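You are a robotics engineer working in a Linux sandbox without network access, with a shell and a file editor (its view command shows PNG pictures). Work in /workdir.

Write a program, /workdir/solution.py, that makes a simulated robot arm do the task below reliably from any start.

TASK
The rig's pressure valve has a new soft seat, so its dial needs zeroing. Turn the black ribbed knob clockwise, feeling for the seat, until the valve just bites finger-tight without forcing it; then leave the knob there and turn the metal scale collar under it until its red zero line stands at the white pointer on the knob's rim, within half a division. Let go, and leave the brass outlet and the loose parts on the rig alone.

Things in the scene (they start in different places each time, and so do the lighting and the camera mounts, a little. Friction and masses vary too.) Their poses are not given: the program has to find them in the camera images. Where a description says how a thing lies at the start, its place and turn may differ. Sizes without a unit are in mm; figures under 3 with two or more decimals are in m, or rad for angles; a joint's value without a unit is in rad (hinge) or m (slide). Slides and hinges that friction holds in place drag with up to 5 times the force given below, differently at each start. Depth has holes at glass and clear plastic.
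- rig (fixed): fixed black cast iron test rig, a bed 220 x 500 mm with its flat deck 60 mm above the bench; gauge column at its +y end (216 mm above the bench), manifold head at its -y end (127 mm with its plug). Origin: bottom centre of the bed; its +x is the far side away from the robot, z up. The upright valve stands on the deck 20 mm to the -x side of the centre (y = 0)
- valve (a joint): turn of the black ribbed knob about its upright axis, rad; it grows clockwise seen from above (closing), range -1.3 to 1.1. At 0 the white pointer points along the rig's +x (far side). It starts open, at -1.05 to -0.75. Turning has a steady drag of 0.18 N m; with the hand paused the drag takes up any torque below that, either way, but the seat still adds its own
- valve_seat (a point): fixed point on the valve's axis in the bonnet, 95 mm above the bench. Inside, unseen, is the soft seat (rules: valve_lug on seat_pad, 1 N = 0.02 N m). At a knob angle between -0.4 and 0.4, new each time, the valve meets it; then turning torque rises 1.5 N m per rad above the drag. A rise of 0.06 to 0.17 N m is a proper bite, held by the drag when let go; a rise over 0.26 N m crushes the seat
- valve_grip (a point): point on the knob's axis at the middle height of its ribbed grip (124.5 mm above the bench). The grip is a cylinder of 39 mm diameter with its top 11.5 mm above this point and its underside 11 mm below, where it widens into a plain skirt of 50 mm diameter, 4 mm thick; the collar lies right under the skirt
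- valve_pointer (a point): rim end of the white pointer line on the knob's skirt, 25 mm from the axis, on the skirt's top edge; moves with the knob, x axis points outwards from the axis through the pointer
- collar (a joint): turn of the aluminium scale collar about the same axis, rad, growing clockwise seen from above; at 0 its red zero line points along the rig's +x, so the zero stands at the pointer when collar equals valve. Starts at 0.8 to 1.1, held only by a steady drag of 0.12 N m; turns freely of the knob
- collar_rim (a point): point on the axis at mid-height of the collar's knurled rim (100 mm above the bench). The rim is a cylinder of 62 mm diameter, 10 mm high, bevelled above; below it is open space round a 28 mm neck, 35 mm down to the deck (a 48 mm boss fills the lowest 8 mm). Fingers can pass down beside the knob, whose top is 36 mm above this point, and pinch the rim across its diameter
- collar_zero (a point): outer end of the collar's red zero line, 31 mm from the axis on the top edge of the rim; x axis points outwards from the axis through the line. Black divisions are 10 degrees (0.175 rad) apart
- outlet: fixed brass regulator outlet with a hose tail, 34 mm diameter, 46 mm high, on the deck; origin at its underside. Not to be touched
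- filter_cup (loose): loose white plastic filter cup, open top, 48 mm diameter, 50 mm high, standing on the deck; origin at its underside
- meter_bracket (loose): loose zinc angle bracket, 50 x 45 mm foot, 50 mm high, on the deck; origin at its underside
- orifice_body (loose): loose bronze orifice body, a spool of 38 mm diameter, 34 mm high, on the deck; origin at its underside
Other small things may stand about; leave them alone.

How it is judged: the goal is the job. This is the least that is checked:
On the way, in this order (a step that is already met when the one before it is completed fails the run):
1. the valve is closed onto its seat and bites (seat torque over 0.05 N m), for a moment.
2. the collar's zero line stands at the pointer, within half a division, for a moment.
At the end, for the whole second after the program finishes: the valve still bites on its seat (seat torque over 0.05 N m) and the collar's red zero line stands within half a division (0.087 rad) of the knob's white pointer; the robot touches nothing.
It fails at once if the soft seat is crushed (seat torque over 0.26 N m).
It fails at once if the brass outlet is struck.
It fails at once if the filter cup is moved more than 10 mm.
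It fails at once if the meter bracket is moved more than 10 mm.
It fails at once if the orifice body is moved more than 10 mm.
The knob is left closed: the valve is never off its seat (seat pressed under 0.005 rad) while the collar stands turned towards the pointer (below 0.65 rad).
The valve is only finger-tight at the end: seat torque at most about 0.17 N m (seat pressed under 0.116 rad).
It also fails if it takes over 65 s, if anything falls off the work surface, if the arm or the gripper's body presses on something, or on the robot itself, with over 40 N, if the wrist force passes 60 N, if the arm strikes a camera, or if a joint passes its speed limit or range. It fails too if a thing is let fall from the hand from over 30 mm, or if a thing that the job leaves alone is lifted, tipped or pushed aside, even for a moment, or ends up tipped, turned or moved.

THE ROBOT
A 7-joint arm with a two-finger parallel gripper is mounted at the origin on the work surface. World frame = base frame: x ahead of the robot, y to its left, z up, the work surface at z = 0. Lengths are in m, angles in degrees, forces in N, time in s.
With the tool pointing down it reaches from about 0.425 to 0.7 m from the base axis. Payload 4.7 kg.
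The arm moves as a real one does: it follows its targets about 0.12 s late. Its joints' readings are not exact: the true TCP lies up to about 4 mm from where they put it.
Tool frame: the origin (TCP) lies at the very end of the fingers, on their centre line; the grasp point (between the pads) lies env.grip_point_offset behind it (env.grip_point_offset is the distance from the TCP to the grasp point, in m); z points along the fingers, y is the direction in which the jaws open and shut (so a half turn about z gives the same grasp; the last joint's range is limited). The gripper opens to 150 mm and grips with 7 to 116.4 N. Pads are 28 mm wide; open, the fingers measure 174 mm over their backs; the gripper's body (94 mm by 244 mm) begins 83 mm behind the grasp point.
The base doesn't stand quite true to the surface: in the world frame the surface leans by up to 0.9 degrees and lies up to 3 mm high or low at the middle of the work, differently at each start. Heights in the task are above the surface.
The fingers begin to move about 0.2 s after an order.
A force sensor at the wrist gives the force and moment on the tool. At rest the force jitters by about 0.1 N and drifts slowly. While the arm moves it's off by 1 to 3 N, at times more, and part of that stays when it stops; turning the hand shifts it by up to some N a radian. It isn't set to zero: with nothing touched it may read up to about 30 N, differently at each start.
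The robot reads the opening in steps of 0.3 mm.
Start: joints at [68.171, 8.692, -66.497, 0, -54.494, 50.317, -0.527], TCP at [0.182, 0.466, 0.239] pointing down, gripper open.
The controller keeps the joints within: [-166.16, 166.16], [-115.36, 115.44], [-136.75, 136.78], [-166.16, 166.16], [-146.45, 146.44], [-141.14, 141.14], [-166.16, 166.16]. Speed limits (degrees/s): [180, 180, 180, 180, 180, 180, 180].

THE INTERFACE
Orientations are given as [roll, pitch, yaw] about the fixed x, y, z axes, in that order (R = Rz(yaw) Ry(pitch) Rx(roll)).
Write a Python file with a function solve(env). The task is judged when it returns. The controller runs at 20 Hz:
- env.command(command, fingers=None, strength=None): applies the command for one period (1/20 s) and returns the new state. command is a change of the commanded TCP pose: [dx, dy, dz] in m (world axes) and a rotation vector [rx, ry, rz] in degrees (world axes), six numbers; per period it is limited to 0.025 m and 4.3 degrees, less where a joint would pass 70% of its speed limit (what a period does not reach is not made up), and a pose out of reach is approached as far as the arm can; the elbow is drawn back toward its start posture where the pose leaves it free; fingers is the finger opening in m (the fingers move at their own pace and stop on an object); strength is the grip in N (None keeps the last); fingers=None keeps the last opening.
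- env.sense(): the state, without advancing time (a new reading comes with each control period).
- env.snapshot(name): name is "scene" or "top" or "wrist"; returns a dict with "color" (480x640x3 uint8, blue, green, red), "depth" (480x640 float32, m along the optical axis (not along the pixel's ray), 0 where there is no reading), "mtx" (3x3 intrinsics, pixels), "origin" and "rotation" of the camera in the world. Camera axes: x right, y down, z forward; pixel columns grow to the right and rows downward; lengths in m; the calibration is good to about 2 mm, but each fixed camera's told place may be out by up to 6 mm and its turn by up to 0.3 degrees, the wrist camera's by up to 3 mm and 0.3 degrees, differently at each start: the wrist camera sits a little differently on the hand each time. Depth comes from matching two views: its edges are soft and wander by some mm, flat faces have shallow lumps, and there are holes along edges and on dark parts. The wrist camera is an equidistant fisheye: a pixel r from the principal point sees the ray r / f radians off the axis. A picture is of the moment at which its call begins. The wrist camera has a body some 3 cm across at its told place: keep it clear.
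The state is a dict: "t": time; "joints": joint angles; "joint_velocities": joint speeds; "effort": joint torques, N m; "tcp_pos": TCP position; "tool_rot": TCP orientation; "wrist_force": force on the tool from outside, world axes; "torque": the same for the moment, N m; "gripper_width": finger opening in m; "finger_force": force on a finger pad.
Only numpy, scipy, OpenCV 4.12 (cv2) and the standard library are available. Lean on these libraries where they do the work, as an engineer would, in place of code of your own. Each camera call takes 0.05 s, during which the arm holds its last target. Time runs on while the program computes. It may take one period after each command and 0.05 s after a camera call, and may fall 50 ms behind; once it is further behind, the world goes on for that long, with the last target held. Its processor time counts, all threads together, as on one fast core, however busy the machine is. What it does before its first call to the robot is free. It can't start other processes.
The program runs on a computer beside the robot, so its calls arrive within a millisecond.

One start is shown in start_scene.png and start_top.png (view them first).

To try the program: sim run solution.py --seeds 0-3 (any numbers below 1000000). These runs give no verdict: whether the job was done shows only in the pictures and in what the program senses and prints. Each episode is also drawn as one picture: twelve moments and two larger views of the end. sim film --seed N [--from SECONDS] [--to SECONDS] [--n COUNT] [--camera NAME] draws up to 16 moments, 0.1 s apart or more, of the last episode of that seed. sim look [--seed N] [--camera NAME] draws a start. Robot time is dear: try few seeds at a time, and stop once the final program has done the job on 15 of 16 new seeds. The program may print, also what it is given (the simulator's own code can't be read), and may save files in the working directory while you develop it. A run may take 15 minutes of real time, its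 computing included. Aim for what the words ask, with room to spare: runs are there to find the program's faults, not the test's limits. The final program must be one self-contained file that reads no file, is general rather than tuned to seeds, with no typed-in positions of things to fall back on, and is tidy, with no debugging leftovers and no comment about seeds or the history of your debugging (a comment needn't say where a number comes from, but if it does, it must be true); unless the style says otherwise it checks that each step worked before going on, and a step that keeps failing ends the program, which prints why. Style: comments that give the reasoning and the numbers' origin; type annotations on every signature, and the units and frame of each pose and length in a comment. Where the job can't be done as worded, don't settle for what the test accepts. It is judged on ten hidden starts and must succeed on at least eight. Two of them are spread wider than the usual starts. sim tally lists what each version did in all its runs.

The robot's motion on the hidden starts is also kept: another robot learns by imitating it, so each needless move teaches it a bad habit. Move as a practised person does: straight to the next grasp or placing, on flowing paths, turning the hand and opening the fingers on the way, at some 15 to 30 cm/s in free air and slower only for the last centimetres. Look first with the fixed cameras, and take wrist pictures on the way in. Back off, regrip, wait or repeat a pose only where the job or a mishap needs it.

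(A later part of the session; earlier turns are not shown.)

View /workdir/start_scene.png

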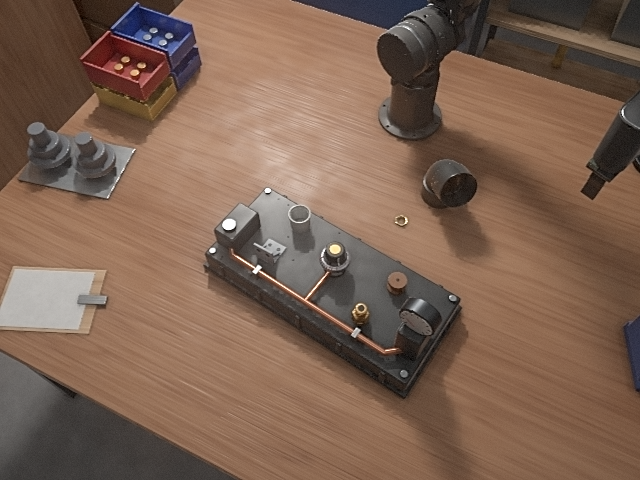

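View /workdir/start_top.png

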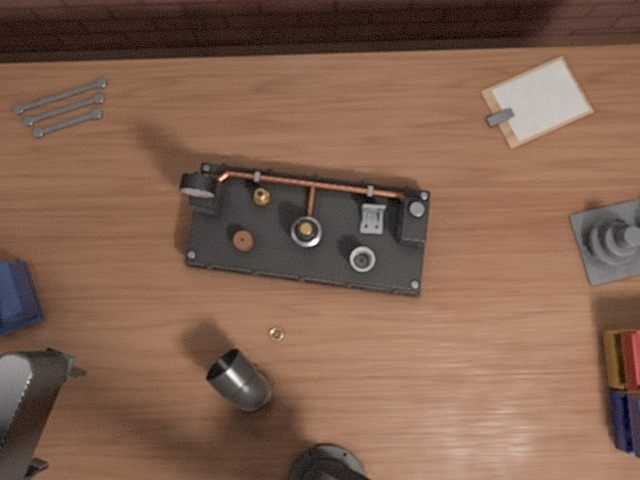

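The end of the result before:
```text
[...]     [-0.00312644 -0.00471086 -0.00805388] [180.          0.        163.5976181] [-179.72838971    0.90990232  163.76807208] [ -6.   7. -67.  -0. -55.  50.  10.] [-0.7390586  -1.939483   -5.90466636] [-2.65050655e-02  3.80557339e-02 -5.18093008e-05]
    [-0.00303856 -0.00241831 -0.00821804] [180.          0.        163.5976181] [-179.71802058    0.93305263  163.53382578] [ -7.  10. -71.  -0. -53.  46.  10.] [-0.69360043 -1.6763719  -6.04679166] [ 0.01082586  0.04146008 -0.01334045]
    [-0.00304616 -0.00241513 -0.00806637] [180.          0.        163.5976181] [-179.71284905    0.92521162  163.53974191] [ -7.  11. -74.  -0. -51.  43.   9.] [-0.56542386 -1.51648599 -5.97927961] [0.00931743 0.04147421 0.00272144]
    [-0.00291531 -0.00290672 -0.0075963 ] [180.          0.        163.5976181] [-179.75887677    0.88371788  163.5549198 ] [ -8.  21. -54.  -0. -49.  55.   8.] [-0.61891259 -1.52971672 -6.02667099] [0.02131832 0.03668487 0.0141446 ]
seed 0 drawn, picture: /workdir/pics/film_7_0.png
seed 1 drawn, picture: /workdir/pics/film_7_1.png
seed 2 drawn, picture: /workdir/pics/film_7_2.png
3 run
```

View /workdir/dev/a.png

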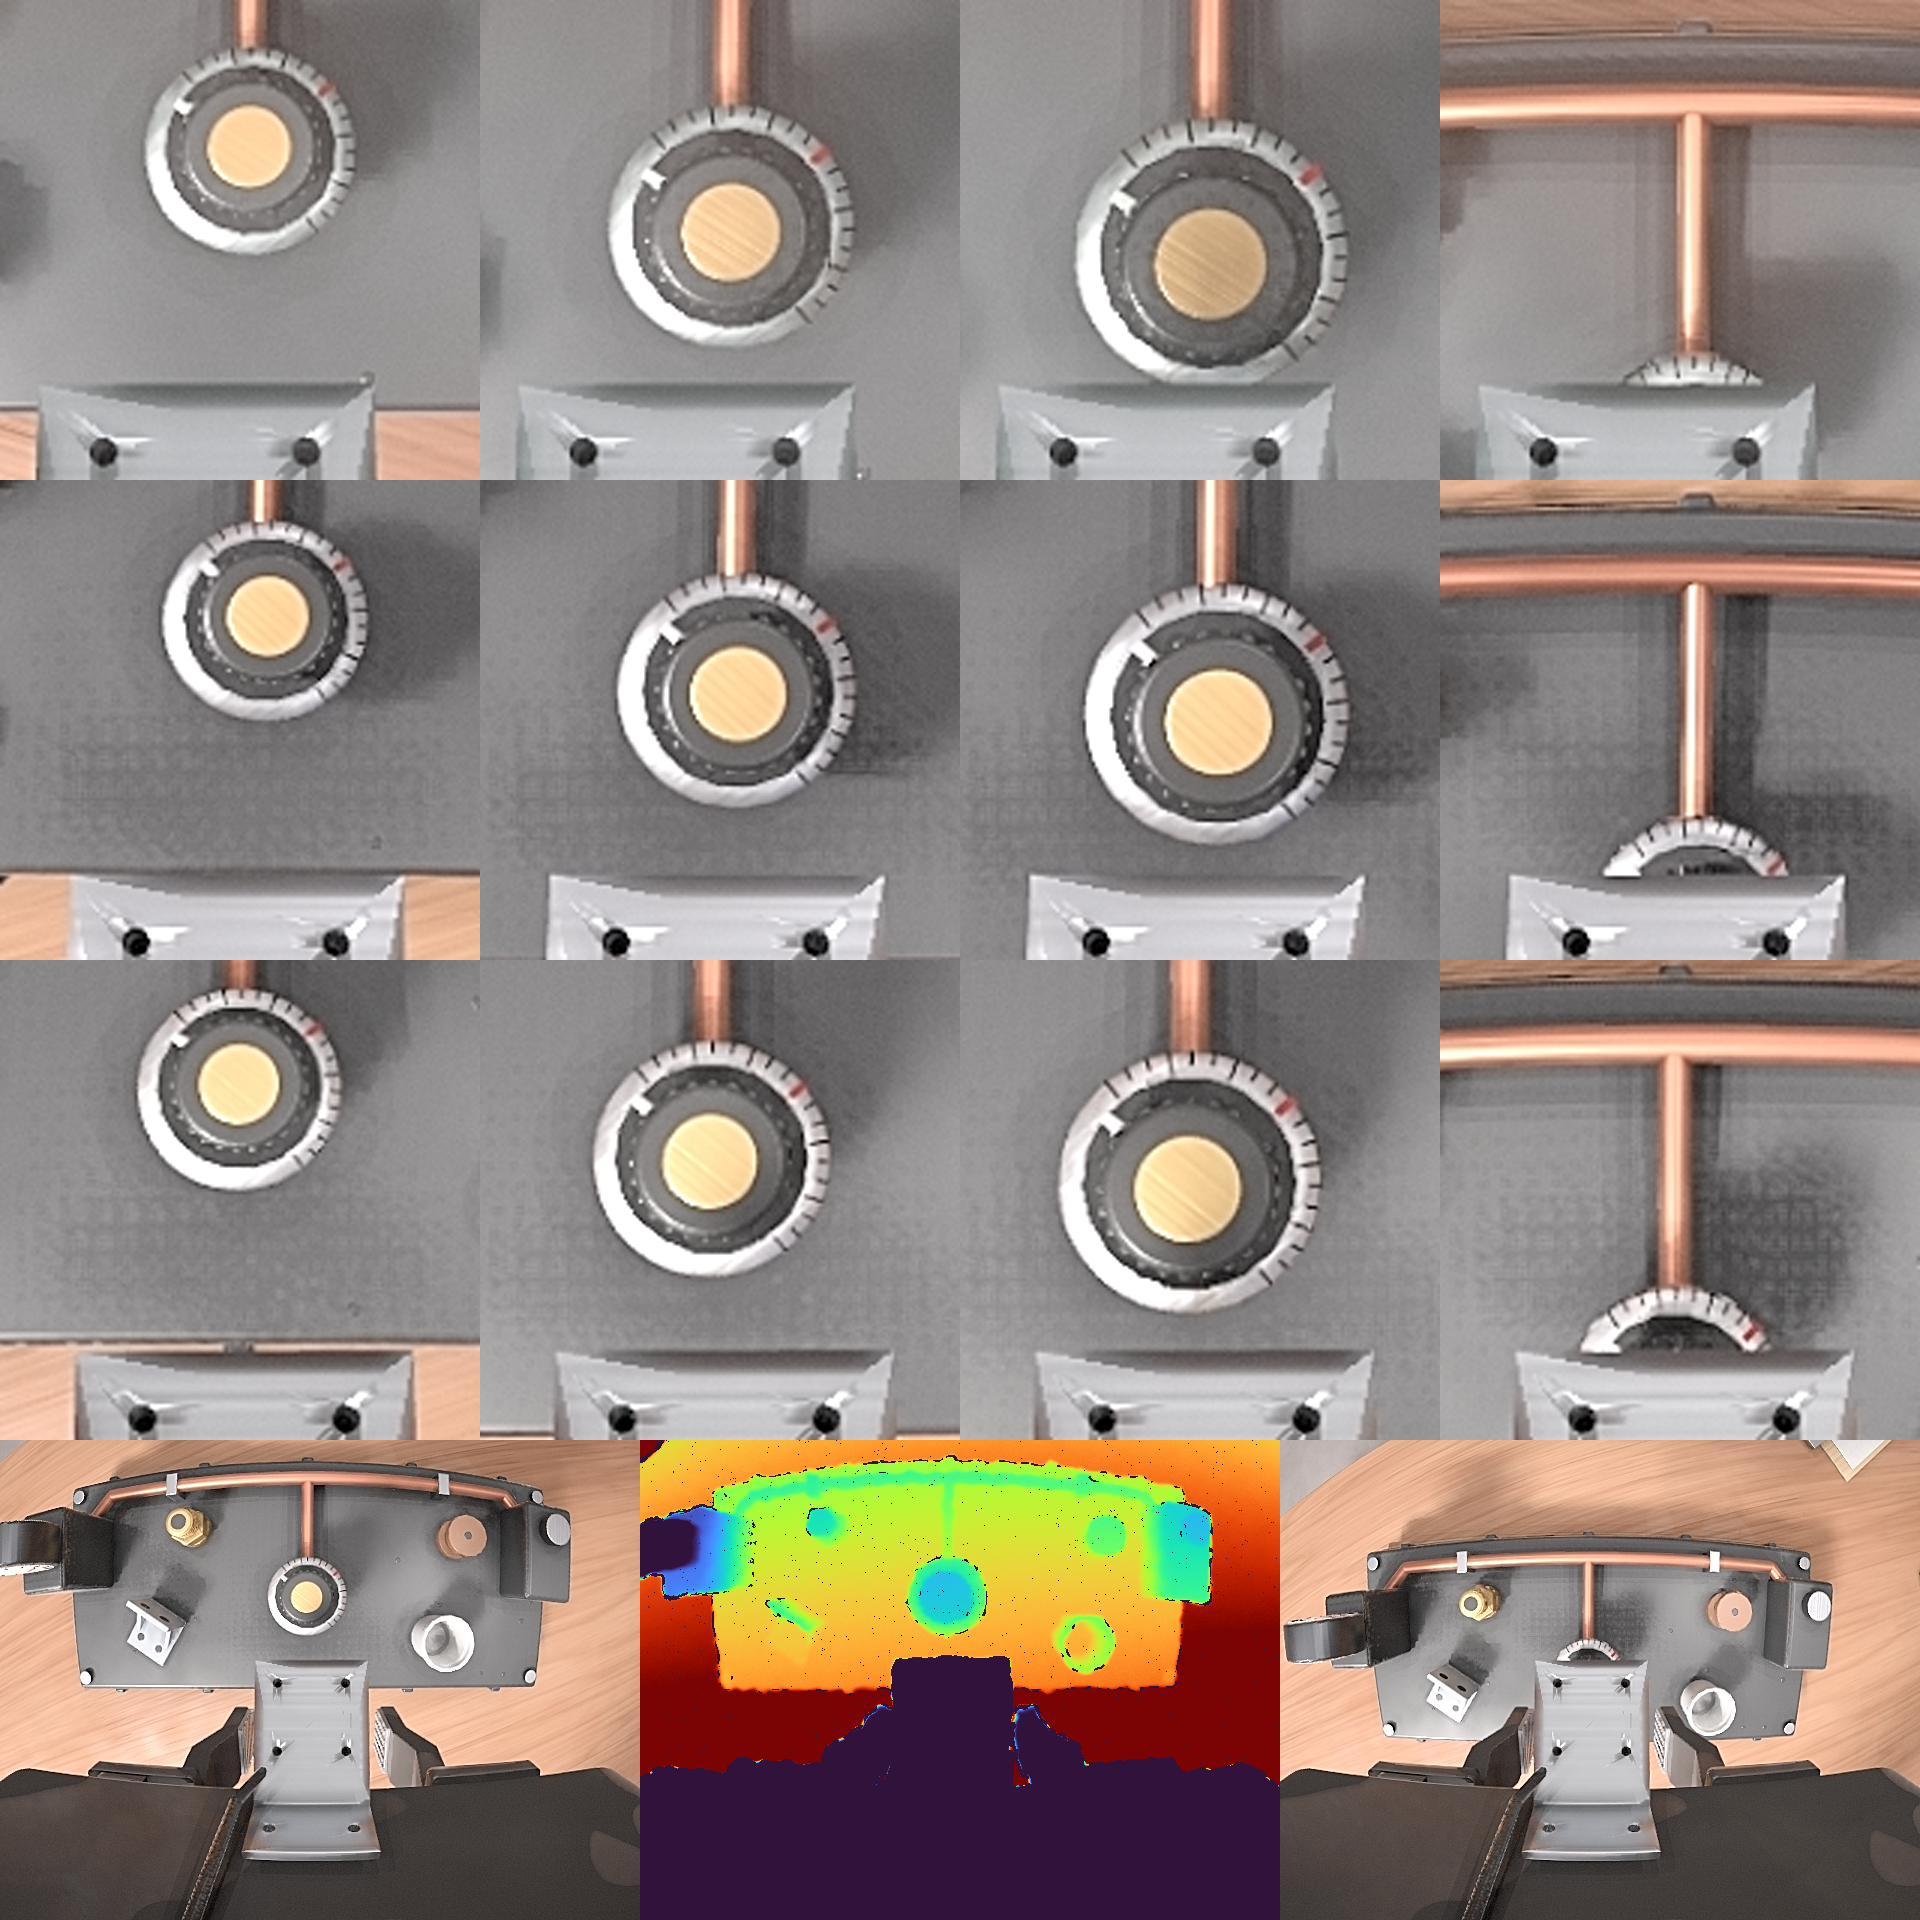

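```bash
cd /workdir; cat > dev/dial.py <<'E'
from scipy.optimize import least_squares
from scipy.ndimage import gaussian_filter1d
def wcloud(c,step=4):
    K=c['mtx'];v,u=np.mgrid[:480:step,:640:step];d=c['depth'][::step,::step]
    x,y=(u-K[0,2])/K[0,0],(v-K[1,2])/K[1,1];t=np.hypot(x,y)+1e-9;s=np.tan(t)/t
    P=np.dstack([x*s,y*s,np.ones_like(u)])*d[...,None]
    return P[d>0]@R.from_euler('xyz',c['rotation'],degrees=True).as_matrix().T+c['origin']
def polar(c,ce,rs,an):
    P=ce+rs[:,None,None]*np.c_[np.cos(an),np.sin(an),0*an][None]
    Q=(P-c['origin'])@R.from_euler('xyz',c['rotation'],degrees=True).as_matrix()
    uv=cv2.fisheye.distortPoints((Q[...,:2]/Q[...,2:]).reshape(1,-1,2),c['mtx'],np.zeros(4)).reshape(len(rs),-1,2)
    return cv2.remap(c['color'],uv.astype('f4'),None,cv2.INTER_LINEAR).astype(float)
def circ(c,ce,r0,w,sg):
    an=np.radians(np.arange(0,360,4));rs=np.arange(r0-w,r0+w,.0002)
    g=gaussian_filter1d(polar(c,ce,rs,an).mean(2),2.5,axis=0,order=1,mode='nearest')*sg
    r=rs[g.argmax(0)];E=r[:,None]*np.c_[np.cos(an),np.sin(an)]*1e3
    f=least_squares(lambda q:np.linalg.norm(E-q[:2],axis=1)-q[2],[0,0,r0*1e3],loss='cauchy',f_scale=.3)
    return ce+np.r_[f.x[:2]/1e3,0],f.x[2],(abs(f.fun)<.5).mean()
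def dial(c,v):
    P=wcloud(c);r=np.linalg.norm(P[:,:2]-v[:2],axis=1)
    pl=plane(P[(r<.2)&(r>.045)],v[2]+.06,(.02,.008,.004,.003));h=P[:,2]-P[:,:2]@pl[:2]-pl[2]+.06
    m=(r<.045)&(h>.125)&(h<.15);xy=P[m,:2].mean(0);z=xy@pl[:2]+pl[2]-.06
    top=np.median(h[np.linalg.norm(P[:,:2]-xy,axis=1)<.012])
    ce,rr,q=circ(c,np.r_[xy,z+.1125],.025,.005,1);ce,rr,q=circ(c,ce,.025,.002,1)
    c2,r2,q2=circ(c,np.r_[ce[:2],z+.105],.031,.002,-1)
    c3,r3,q3=circ(c,np.r_[ce[:2],z+.136],.012,.003,-1)
    an=np.radians(np.arange(0,360,.5))
    w=gaussian_filter1d(polar(c,ce+[0,0,.001],np.arange(.0205,.0236,.0005),an).min(2).mean(0),5,mode='wrap')
    p=polar(c,ce-[0,0,.0055],np.arange(.027,.0301,.0005),an);rd=gaussian_filter1d((p[...,2]-p[...,1]).mean(0),4,mode='wrap')
    def sec(w):return np.roll(w,-w.argmax())[30:-30].max().round()
    print((xy*1e3).round(1),(ce[:2]*1e3).round(1),((c2-ce)[:2]*1e3).round(1),((c3-ce)[:2]*1e3).round(1),'z %.1f top %.1f r %.2f %.2f %.2f q %.2f'%(z*1e3,top*1e3,rr,r2,r3,q),pl[:2].round(4),w.argmax()/2,rd.argmax()/2,'|',w.max().round(),sec(w),np.median(w).round(),'|',rd.max().round(),sec(rd),np.median(rd).round())
    return np.r_[ce[:2],z],pl,an[w.argmax()],an[rd.argmax()]
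E
cat dev/base.py dev/dial.py - > dev/t.py <<'E'
import glob
np.set_printoptions(suppress=True,linewidth=200)
for f in sorted(glob.glob('dev/w_*.pkl')):
    d=pickle.load(open(f,'rb'));print(d['v'])
    for w in d['W'][:3]:
        t=time.process_time();v,pl,_,_=dial(w,d['v']);t=time.process_time()-t
    P=wcloud(w,1)-v;e=np.array([np.cos(d['a']),np.sin(d['a'])]);m=np.linalg.norm(P[:,:2]-.055*e,axis=1)<.008;print('pipe',P[m,2].max(),t)
    L=d['log']
    for i in list(range(0,8))+list(range(60,78,2)):print(L[i]['t'],((L[i]['tcp_pos']-L[i]['cp'])*1e3).round(1),(L[i]['tool_rot']-L[i]['cr']).round(2),L[i]['torque'].round(3))
E
python3 dev/t.py
```

```text
[ 0.4887918   0.01669046 -0.00719344]
[490.5  15. ] [490.1  14.6] [-0.2  0.2] [-0.   0.2] z 2.4 top 136.0 r 24.51 30.80 10.99 q 0.94 [-0.0076  0.003 ] 75.0 327.5 | 215.0 123.0 113.0 | 34.0 9.0 1.0
[490.4  14.9] [489.8  14.5] [-0.1  0.3] [-0.1  0.2] z 2.3 top 301.3 r 24.55 30.70 10.98 q 0.96 [-0.0085  0.0035] 75.5 327.5 | 227.0 133.0 103.0 | 44.0 7.0 1.0
[489.7  14.6] [489.7  14.4] [-0.2  0.2] [0.1 0.1] z 2.3 top 272.3 r 24.59 30.68 11.01 q 0.96 [-0.0081  0.0034] 75.0 327.5 | 219.0 124.0 88.0 | 48.0 5.0 0.0
pipe 0.08152844091261768 0.01298512499999993
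0.15 [-0.5  1.1 -0.4] [ 0.    0.01 -0.  ] [-0.008 -0.051  0.073]
0.2 [-2.1  4.3 -1.7] [-0.  0.  0.] [ 0.014 -0.001  0.046]
0.25 [-3.6  9.1 -3.3] [-0.01  0.12  0.06] [0.049 0.081 0.072]
0.3 [-3.7 15.3 -2.8] [-0.    0.63  0.04] [0.04  0.043 0.086]
0.35 [-3.9 20.2 -1.1] [0.02 1.09 0.  ] [ 0.207 -0.057  0.068]
0.4 [-4.6 22.2 -0.9] [ 0.03  1.18 -0.05] [0.079 0.075 0.068]
0.45 [-4.6 23.1 -1.7] [ 0.1   1.16 -0.12] [ 0.022 -0.013  0.078]
0.5 [-4.4 23.5 -2.3] [ 0.16  1.14 -0.2 ] [ 0.016 -0.047  0.059]
3.15 [-6.8  9.6  2.2] [0.01 0.07 0.83] [-0.097 -0.04   0.086]
3.25 [-3.4  4.   2.6] [0.22 0.22 0.09] [-0.333 -0.061  0.087]
3.35 [0.1 3.1 3.1] [ 0.16  0.45 -0.11] [ 0.021 -0.081  0.085]
3.45 [2.9 0.4 3.2] [-359.79    0.55   -0.45] [-0.153 -0.076  0.087]
3.55 [4.1 0.2 3.4] [-359.78    0.61   -0.47] [-0.07  -0.044  0.08 ]
3.65 [4.6 0.2 3.6] [-359.76    0.65   -0.46] [-0.065 -0.038  0.098]
3.75 [4.9 0.2 3.7] [-359.76    0.68   -0.46] [-0.065 -0.017  0.111]
3.85 [5.1 0.2 3.8] [-359.75    0.69   -0.46] [-0.06  -0.038  0.108]
4.0 [4.9 0.1 4.5] [-359.75    0.7    -0.45] [-0.058 -0.022  0.093]
[ 0.57555587 -0.08231613 -0.00250016]
[576.7 -82. ] [576.9 -82.1] [0.  0.2] [-0.2 -0.1] z -0.9 top 136.5 r 24.55 31.03 11.26 q 0.98 [0.0088 0.0109] 32.0 291.0 | 228.0 96.0 88.0 | 35.0 14.0 4.0
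[576.8 -82.1] [576.7 -82. ] [0.2 0.4] [-0.1 -0. ] z -0.8 top 136.6 r 24.59 31.00 11.16 q 0.98 [0.009  0.0109] 32.0 291.0 | 230.0 106.0 90.0 | 41.0 11.0 5.0
[576.3 -82.1] [576.6 -81.9] [0.2 0.2] [-0.1 -0.1] z -0.8 top 282.3 r 24.65 31.03 11.11 q 0.98 [0.0086 0.011 ] 32.0 291.0 | 236.0 107.0 87.0 | 39.0 8.0 5.0
pipe 0.08169481326304295 0.034072501999999893
0.15 [-0.9  0.2 -1.4] [-0.   -0.19 -0.  ] [-0.035 -0.108  0.026]
0.2 [-2.2  4.2 -1.4] [-0.    0.01  0.01] [ 0.022 -0.134  0.029]
0.25 [-4.6  8.8 -3. ] [-0.01  0.05  0.16] [ 0.064 -0.118  0.028]
0.3 [-7.6 14.5 -3.5] [-0.01  0.27  0.42] [ 0.198 -0.172  0.02 ]
0.35 [-9.  19.3 -1.9] [-0.01  0.64  0.64] [ 0.21  -0.029  0.043]
0.4 [-8.4 21.6 -1.1] [0.06 0.85 0.62] [ 0.135 -0.229  0.035]
0.45 [-8.7 22.9 -0.9] [0.08 0.87 0.51] [ 0.089 -0.09   0.029]
0.5 [-8.6 23.4 -0.7] [0.12 0.88 0.39] [ 0.053 -0.112  0.023]
3.15 [-8.8 17.3  6.5] [0.16 0.51 2.62] [-0.067  0.017  0.002]
3.25 [-4.9 12.6  7.2] [0.19 0.69 1.8 ] [-0.04  -0.014  0.006]
3.35 [-1.7  6.7  7.5] [0.22 0.78 0.82] [-0.054 -0.006  0.012]
3.45 [ 0.7 -0.1  7.5] [-359.75    0.83   -0.26] [-0.143  0.009 -0.012]
3.55 [ 1.9 -0.2  7.8] [-359.68    0.87   -0.38] [-0.355  0.071 -0.008]
3.65 [2.5 2.  8. ] [-359.73    0.89   -0.15] [ 0.065  0.045 -0.001]
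3.75 [2.9 4.3 8. ] [-359.73    0.9     0.12] [-0.035  0.03   0.01 ]
3.85 [3.1 4.8 8.1] [-359.73    0.91    0.18] [-0.098  0.067  0.008]
4.0 [2.9 5.2 8.7] [-359.74    0.9     0.22] [ 0.067  0.051 -0.005]
[ 0.58676493 -0.0176435   0.00787882]
[592.1 -15.1] [591.9 -14.5] [-0.1  0.5] [-0.3 -0.1] z 8.9 top 135.3 r 24.17 30.65 11.08 q 0.99 [0.0064 0.0161] 31.5 289.5 | 219.0 101.0 89.0 | 40.0 17.0 6.0
[591.8 -14.5] [592.  -14.9] [-0.1  0.4] [-0.2 -0.1] z 8.4 top 135.6 r 24.21 30.62 10.97 q 0.92 [0.0065 0.0165] 32.0 289.5 | 238.0 110.0 86.0 | 48.0 14.0 7.0
[591.7 -14.8] [591.9 -15.1] [-0.   0.4] [-0.2 -0.1] z 8.1 top 280.5 r 24.20 30.53 10.96 q 0.99 [0.0066 0.0163] 32.0 289.5 | 232.0 118.0 73.0 | 56.0 15.0 8.0
pipe 0.08135859609852626 0.048076498999999995
0.15 [-0.5  1.1 -0.5] [ 0. -0. -0.] [ 0.256 -0.029  0.061]
0.2 [-2.2  4.3 -1.7] [-0.   -0.    0.01] [ 0.24  -0.009  0.053]
0.25 [-4.6  8.9 -3.3] [-0.01  0.04  0.16] [ 0.3   -0.027  0.047]
0.3 [-7.4 14.9 -2.9] [-0.03  0.36  0.4 ] [0.47  0.268 0.083]
0.35 [-7.7 19.4 -1.2] [0.   0.76 0.55] [0.419 0.08  0.07 ]
0.4 [-7.6 21.3 -0.9] [0.08 0.89 0.46] [ 0.345 -0.064  0.064]
0.45 [-8.2 22.  -1.7] [0.09 0.78 0.37] [0.305 0.039 0.065]
0.5 [-8.2 21.9 -2.3] [0.13 0.68 0.25] [0.248 0.003 0.058]
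3.15 [-8.2 11.4  2.8] [0.19 0.2  2.59] [ 0.186 -0.241  0.038]
3.25 [-4.7  7.2  3.3] [0.21 0.3  1.73] [ 0.161 -0.261  0.027]
3.35 [-1.6  1.9  3.5] [0.23 0.34 0.71] [ 0.165 -0.238  0.027]
3.45 [ 1.1 -4.4  3.4] [-359.68    0.39   -0.38] [-0.026 -0.252  0.019]
3.55 [ 2.  -3.1  3.6] [-359.71    0.4    -0.43] [-0.062 -0.206  0.015]
3.65 [ 2.2 -1.   3.8] [-359.73    0.41   -0.22] [ 0.333 -0.207  0.022]
3.75 [2.3 1.  3.9] [-359.73    0.42    0.02] [ 0.166 -0.204  0.032]
3.85 [2.3 1.6 3.9] [-359.73    0.42    0.08] [ 0.18  -0.183  0.011]
4.0 [2.1 1.1 4.6] [-359.73    0.43    0.02] [ 0.196 -0.201  0.018]
```

```bash
cd /workdir; cat dev/base.py dev/dial.py - > dev/p2.py <<'E'
from scipy.interpolate import BPoly
def rot(q):return R.from_rotvec([q[3],q[4],0])*down(q[5])
def solve(env):
    d={n:env.snapshot(n) for n in ("top",)}
    v,a,pl=rig(d['top']);A=Arm(env);W=[]
    q=np.array([.182,.466,.239,0,0,np.radians(A.s['tool_rot'][2]+180)]);A.p=q[:3].copy();A.r=rot(q)
    hd=np.arctan2(v[1],v[0])-.5;e=np.array([np.cos(hd),np.sin(hd),0]);Z=np.zeros(6)
    def seg(q0,q1,T,v0=Z,v1=Z,f=None,g=None):
        b=BPoly.from_derivatives([0,T],[[q0,v0,Z],[q1,v1,Z]])
        for x in b(np.linspace(0,T,round(T*20)+1)[1:]):A.step(x[:3],rot(x),f,g)
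        return q1.copy()
    vl=np.r_[.065*e-[0,0,.075],0,0,0]
    q=seg(q,np.r_[v-.075*e+[0,0,.2],0,0,hd],3.1,v1=vl,f=.06)
    W.append(env.snapshot('wrist'));v,pl,pa,za=dial(W[-1],v)
    A.tag='down';q=seg(q,np.r_[v+[0,0,.12],pl[1],-pl[0],hd],1.6,v0=vl)
    A.tag='tare';seg(q,q,.4);F0=np.mean([l['wrist_force'] for l in A.log[-4:]],0)
    def comply(dy,f=None,g=None):
        F=A.s['wrist_force']-F0;q[:2]+=np.clip(F[:2]*2e-5,-3e-4,3e-4);q[5]+=dy;A.step(q[:3],rot(q),f,g)
    A.tag='close'
    for i in range(24):comply(0,0.02,15)
    A.tag='firm'
    for i in range(14):comply(0,0.02,70)
    A.tag='turn';T=[];h0=q[5]
    for i in range(130):
        comply(-.25/20*min(1,(i+1)/5));T.append(A.s['torque'][2])
        if i>24 and np.mean(T[-2:])-np.median(T[12:-8][-20:])>.075:break
    A.tag='hold'
    for i in range(10):comply(0)
    A.tag='open';seg(q,q,.7,f=.076)
    def look():
        e=np.array([np.cos(q[5]),np.sin(q[5]),0]);l=np.r_[v-.07*e+[0,0,.18],q[3:]]
        A.tag='look';seg(q,l,1.2);seg(l,l,.3);W.append(env.snapshot('wrist'));return l,dial(W[-1],v)
    l,(_,_,p2,z2)=look();print('hand turn',q[5]-h0,'knob',p2-pa)
    q[2]=v[2]+.091;seg(l,q,1.4);A.tag='tare';seg(q,q,.4);F0=np.mean([l['wrist_force'] for l in A.log[-4:]],0)
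    A.tag='close'
    for i in range(20):comply(0,.04,50)
    A.tag='turn';D=(p2-z2+np.pi)%(2*np.pi)-np.pi;u=np.linspace(0,1,41)
    for x in np.diff(u*u*(3-2*u)):comply(x*D)
    for i in range(6):comply(0)
    A.tag='open';seg(q,q,.6,f=.08);look()
    pickle.dump(dict(d,W=W,v=v,a=a,log=A.log),open('/workdir/dev/g_%d.pkl'%(v[0]*1000),'wb'))
E
sim run dev/p2.py --seeds 0-2
cat > dev/plot.py <<'E'
import numpy as np, cv2
def plot(t,ys,title,W=640,H=220):
    im=np.full((H,W,3),255,'u1');ys=np.array(ys,float).reshape(len(t),-1);lo,hi=ys.min(),ys.max()+1e-9
    X=lambda x:45+(x-t[0])/(t[-1]-t[0])*(W-50);Y=lambda y:H-15-(y-lo)/(hi-lo)*(H-30)
    st=10**np.floor(np.log10((hi-lo)/2));st*=2 if (hi-lo)/st>10 else 1
    for y in np.arange(np.ceil(lo/st)*st,hi,st):cv2.line(im,(45,int(Y(y))),(W,int(Y(y))),(220,)*3);cv2.putText(im,'%.3g'%round(y,6),(0,int(Y(y))+4),0,.4,(0,0,0))
    for x in range(int(t[0])+1,int(t[-1])+1):cv2.line(im,(int(X(x)),0),(int(X(x)),H-15),(220,)*3);cv2.putText(im,str(x),(int(X(x))-5,H-2),0,.4,(0,0,0))
    for y,c in zip(ys.T,[(0,0,220),(0,150,0),(220,0,0)]):cv2.polylines(im,[np.c_[X(t),Y(y)].astype('i4')],False,c,1,cv2.LINE_AA)
    cv2.putText(im,title,(50,12),0,.45,(0,0,0));return im
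E
cat > dev/v2.py <<'E'
from plot import *
import glob,pickle
cols=[]
for f in sorted(glob.glob('dev/g_*.pkl')):
    L=pickle.load(open(f,'rb'))['log'][90:-28];g=lambda k:np.array([l[k] for l in L]);t=g('t')
    cols.append(np.vstack([plot(t,g('torque')[:,2],f+' tz'),plot(t,g('wrist_force')-g('wrist_force')[10],'F'),plot(t,g('torque')[:,:2],'txy'),plot(t,np.clip((g('cp')-g('cp')[10])*1e3,-6,6),'cmd'),plot(t,np.clip((g('tcp_pos')-g('cp')[10])*1e3,-6,6),'pos'),plot(t,np.c_[g('gripper_width')*1e3,g('finger_force')],'w ff')]))
cv2.imwrite('dev/a.png',np.hstack(cols))
E
python3 dev/v2.py
```

View /workdir/dev/a.png

```text
seed 0: ran (22.25 s)
  peaks (forces smoothed over 0.04 s; joint_speed as a share of its limit): {'wrist_N': 8.6, 'joint_speed': 0.24}
  printed:
    (0.4950841963291168, 0.224668487906456) -20.0426025390625 [ 0.59362018 -0.01490806] [ 0.58653945 -0.01867821] 98 [-0.003671    0.00706388  0.01011693] 0.007831807933160429
    [591.5 -14.5] [591.9 -14.2] [-0.2  0.4] [-0.3 -0.2] z 8.5 top 135.5 r 24.15 30.63 10.98 q 0.97 [0.0068 0.0169] 32.0 289.5 | 214.0 108.0 84.0 | 47.0 18.0 6.0
    [592.9 -11.8] [592.9 -11.7] [-0.1  0.3] [-0.4 -0.2] z 7.8 top 296.1 r 24.25 30.60 10.90 q 0.98 [0.0102 0.0145] 338.0 289.5 | 174.0 95.0 76.0 | 51.0 15.0 7.0
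    hand turn -0.9374999999999968 knob 5.340707511102648
    [591.4 -14.2] [591.8 -14.1] [-0.2  0.4] [-0.3 -0.2] z 8.1 top 136.2 r 24.21 30.58 10.94 q 0.97 [0.0072 0.0164] 338.5 338.0 | 195.0 106.0 82.0 | 56.0 12.0 7.0
seed 1: ran (23.75 s)
  peaks (forces smoothed over 0.04 s; joint_speed as a share of its limit): {'wrist_N': 18.73, 'joint_speed': 0.22}
  printed:
    (0.22016990184783936, 0.49607372283935547) 17.78997039794922 [0.486833   0.02001523] [0.4891362  0.01508384] 86 [-0.01292509  0.00299908 -0.00080367] -0.007080565273010396
    [490.5  15.9] [490.4  16.5] [-0.2  0.2] [0. 0.] z 2.0 top 136.6 r 24.57 30.70 10.96 q 0.98 [-0.0069  0.0057] 74.5 327.5 | 187.0 117.0 101.0 | 37.0 10.0 1.0
    [493.1  17. ] [493.3  16.9] [-0.1  0.2] [-0.1 -0. ] z 1.7 top 293.2 r 24.61 30.69 10.92 q 0.99 [-0.0041  0.0063] 0.0 327.5 | 144.0 118.0 102.0 | 41.0 6.0 0.0
    hand turn -1.3124999999999956 knob -1.3002702927357754
    [491.7  17.5] [491.9  17.3] [-0.2  0.2] [ 0.  -0.1] z 1.8 top 137.2 r 24.60 30.66 10.94 q 0.94 [-0.0063  0.0071] 0.0 359.5 | 145.0 111.0 83.0 | 41.0 6.0 -0.0
seed 2: ran (21.35 s)
  peaks (forces smoothed over 0.04 s; joint_speed as a share of its limit): {'wrist_N': 22.19, 'joint_speed': 0.27}
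  printed:
    (0.4951971471309662, 0.22598236799240112) -15.63689422607422 [ 0.58310732 -0.08024078] [ 0.57682255 -0.08025243] 70 [ 0.00343559  0.01079466 -0.00358728] -0.0024718520654858933
    [576.6 -81. ] [576.7 -80.8] [0.1 0.3] [-0.1 -0.1] z -0.9 top 136.8 r 24.56 30.92 11.13 q 0.94 [0.0076 0.012 ] 32.5 291.0 | 210.0 105.0 95.0 | 42.0 11.0 4.0
    [577.3 -78.2] [577.3 -77.9] [0.1 0.3] [-0.1 -0.1] z -1.1 top 292.4 r 24.64 30.95 11.13 q 0.98 [0.0074 0.014 ] 352.0 291.0 | 187.0 109.0 77.0 | 44.0 10.0 4.0
    hand turn -0.7124999999999975 knob 5.576326960121882
    [577. -82.] [576.7 -82.1] [0.2 0.2] [-0.1 -0.1] z -0.7 top 136.4 r 24.64 30.97 11.15 q 0.98 [0.0091 0.0106] 351.0 351.0 | 230.0 107.0 89.0 | 57.0 7.0 4.0
seed 0 drawn, picture: /workdir/pics/film_10_0.png
seed 1 drawn, picture: /workdir/pics/film_10_1.png
seed 2 drawn, picture: /workdir/pics/film_10_2.png
3 run
```

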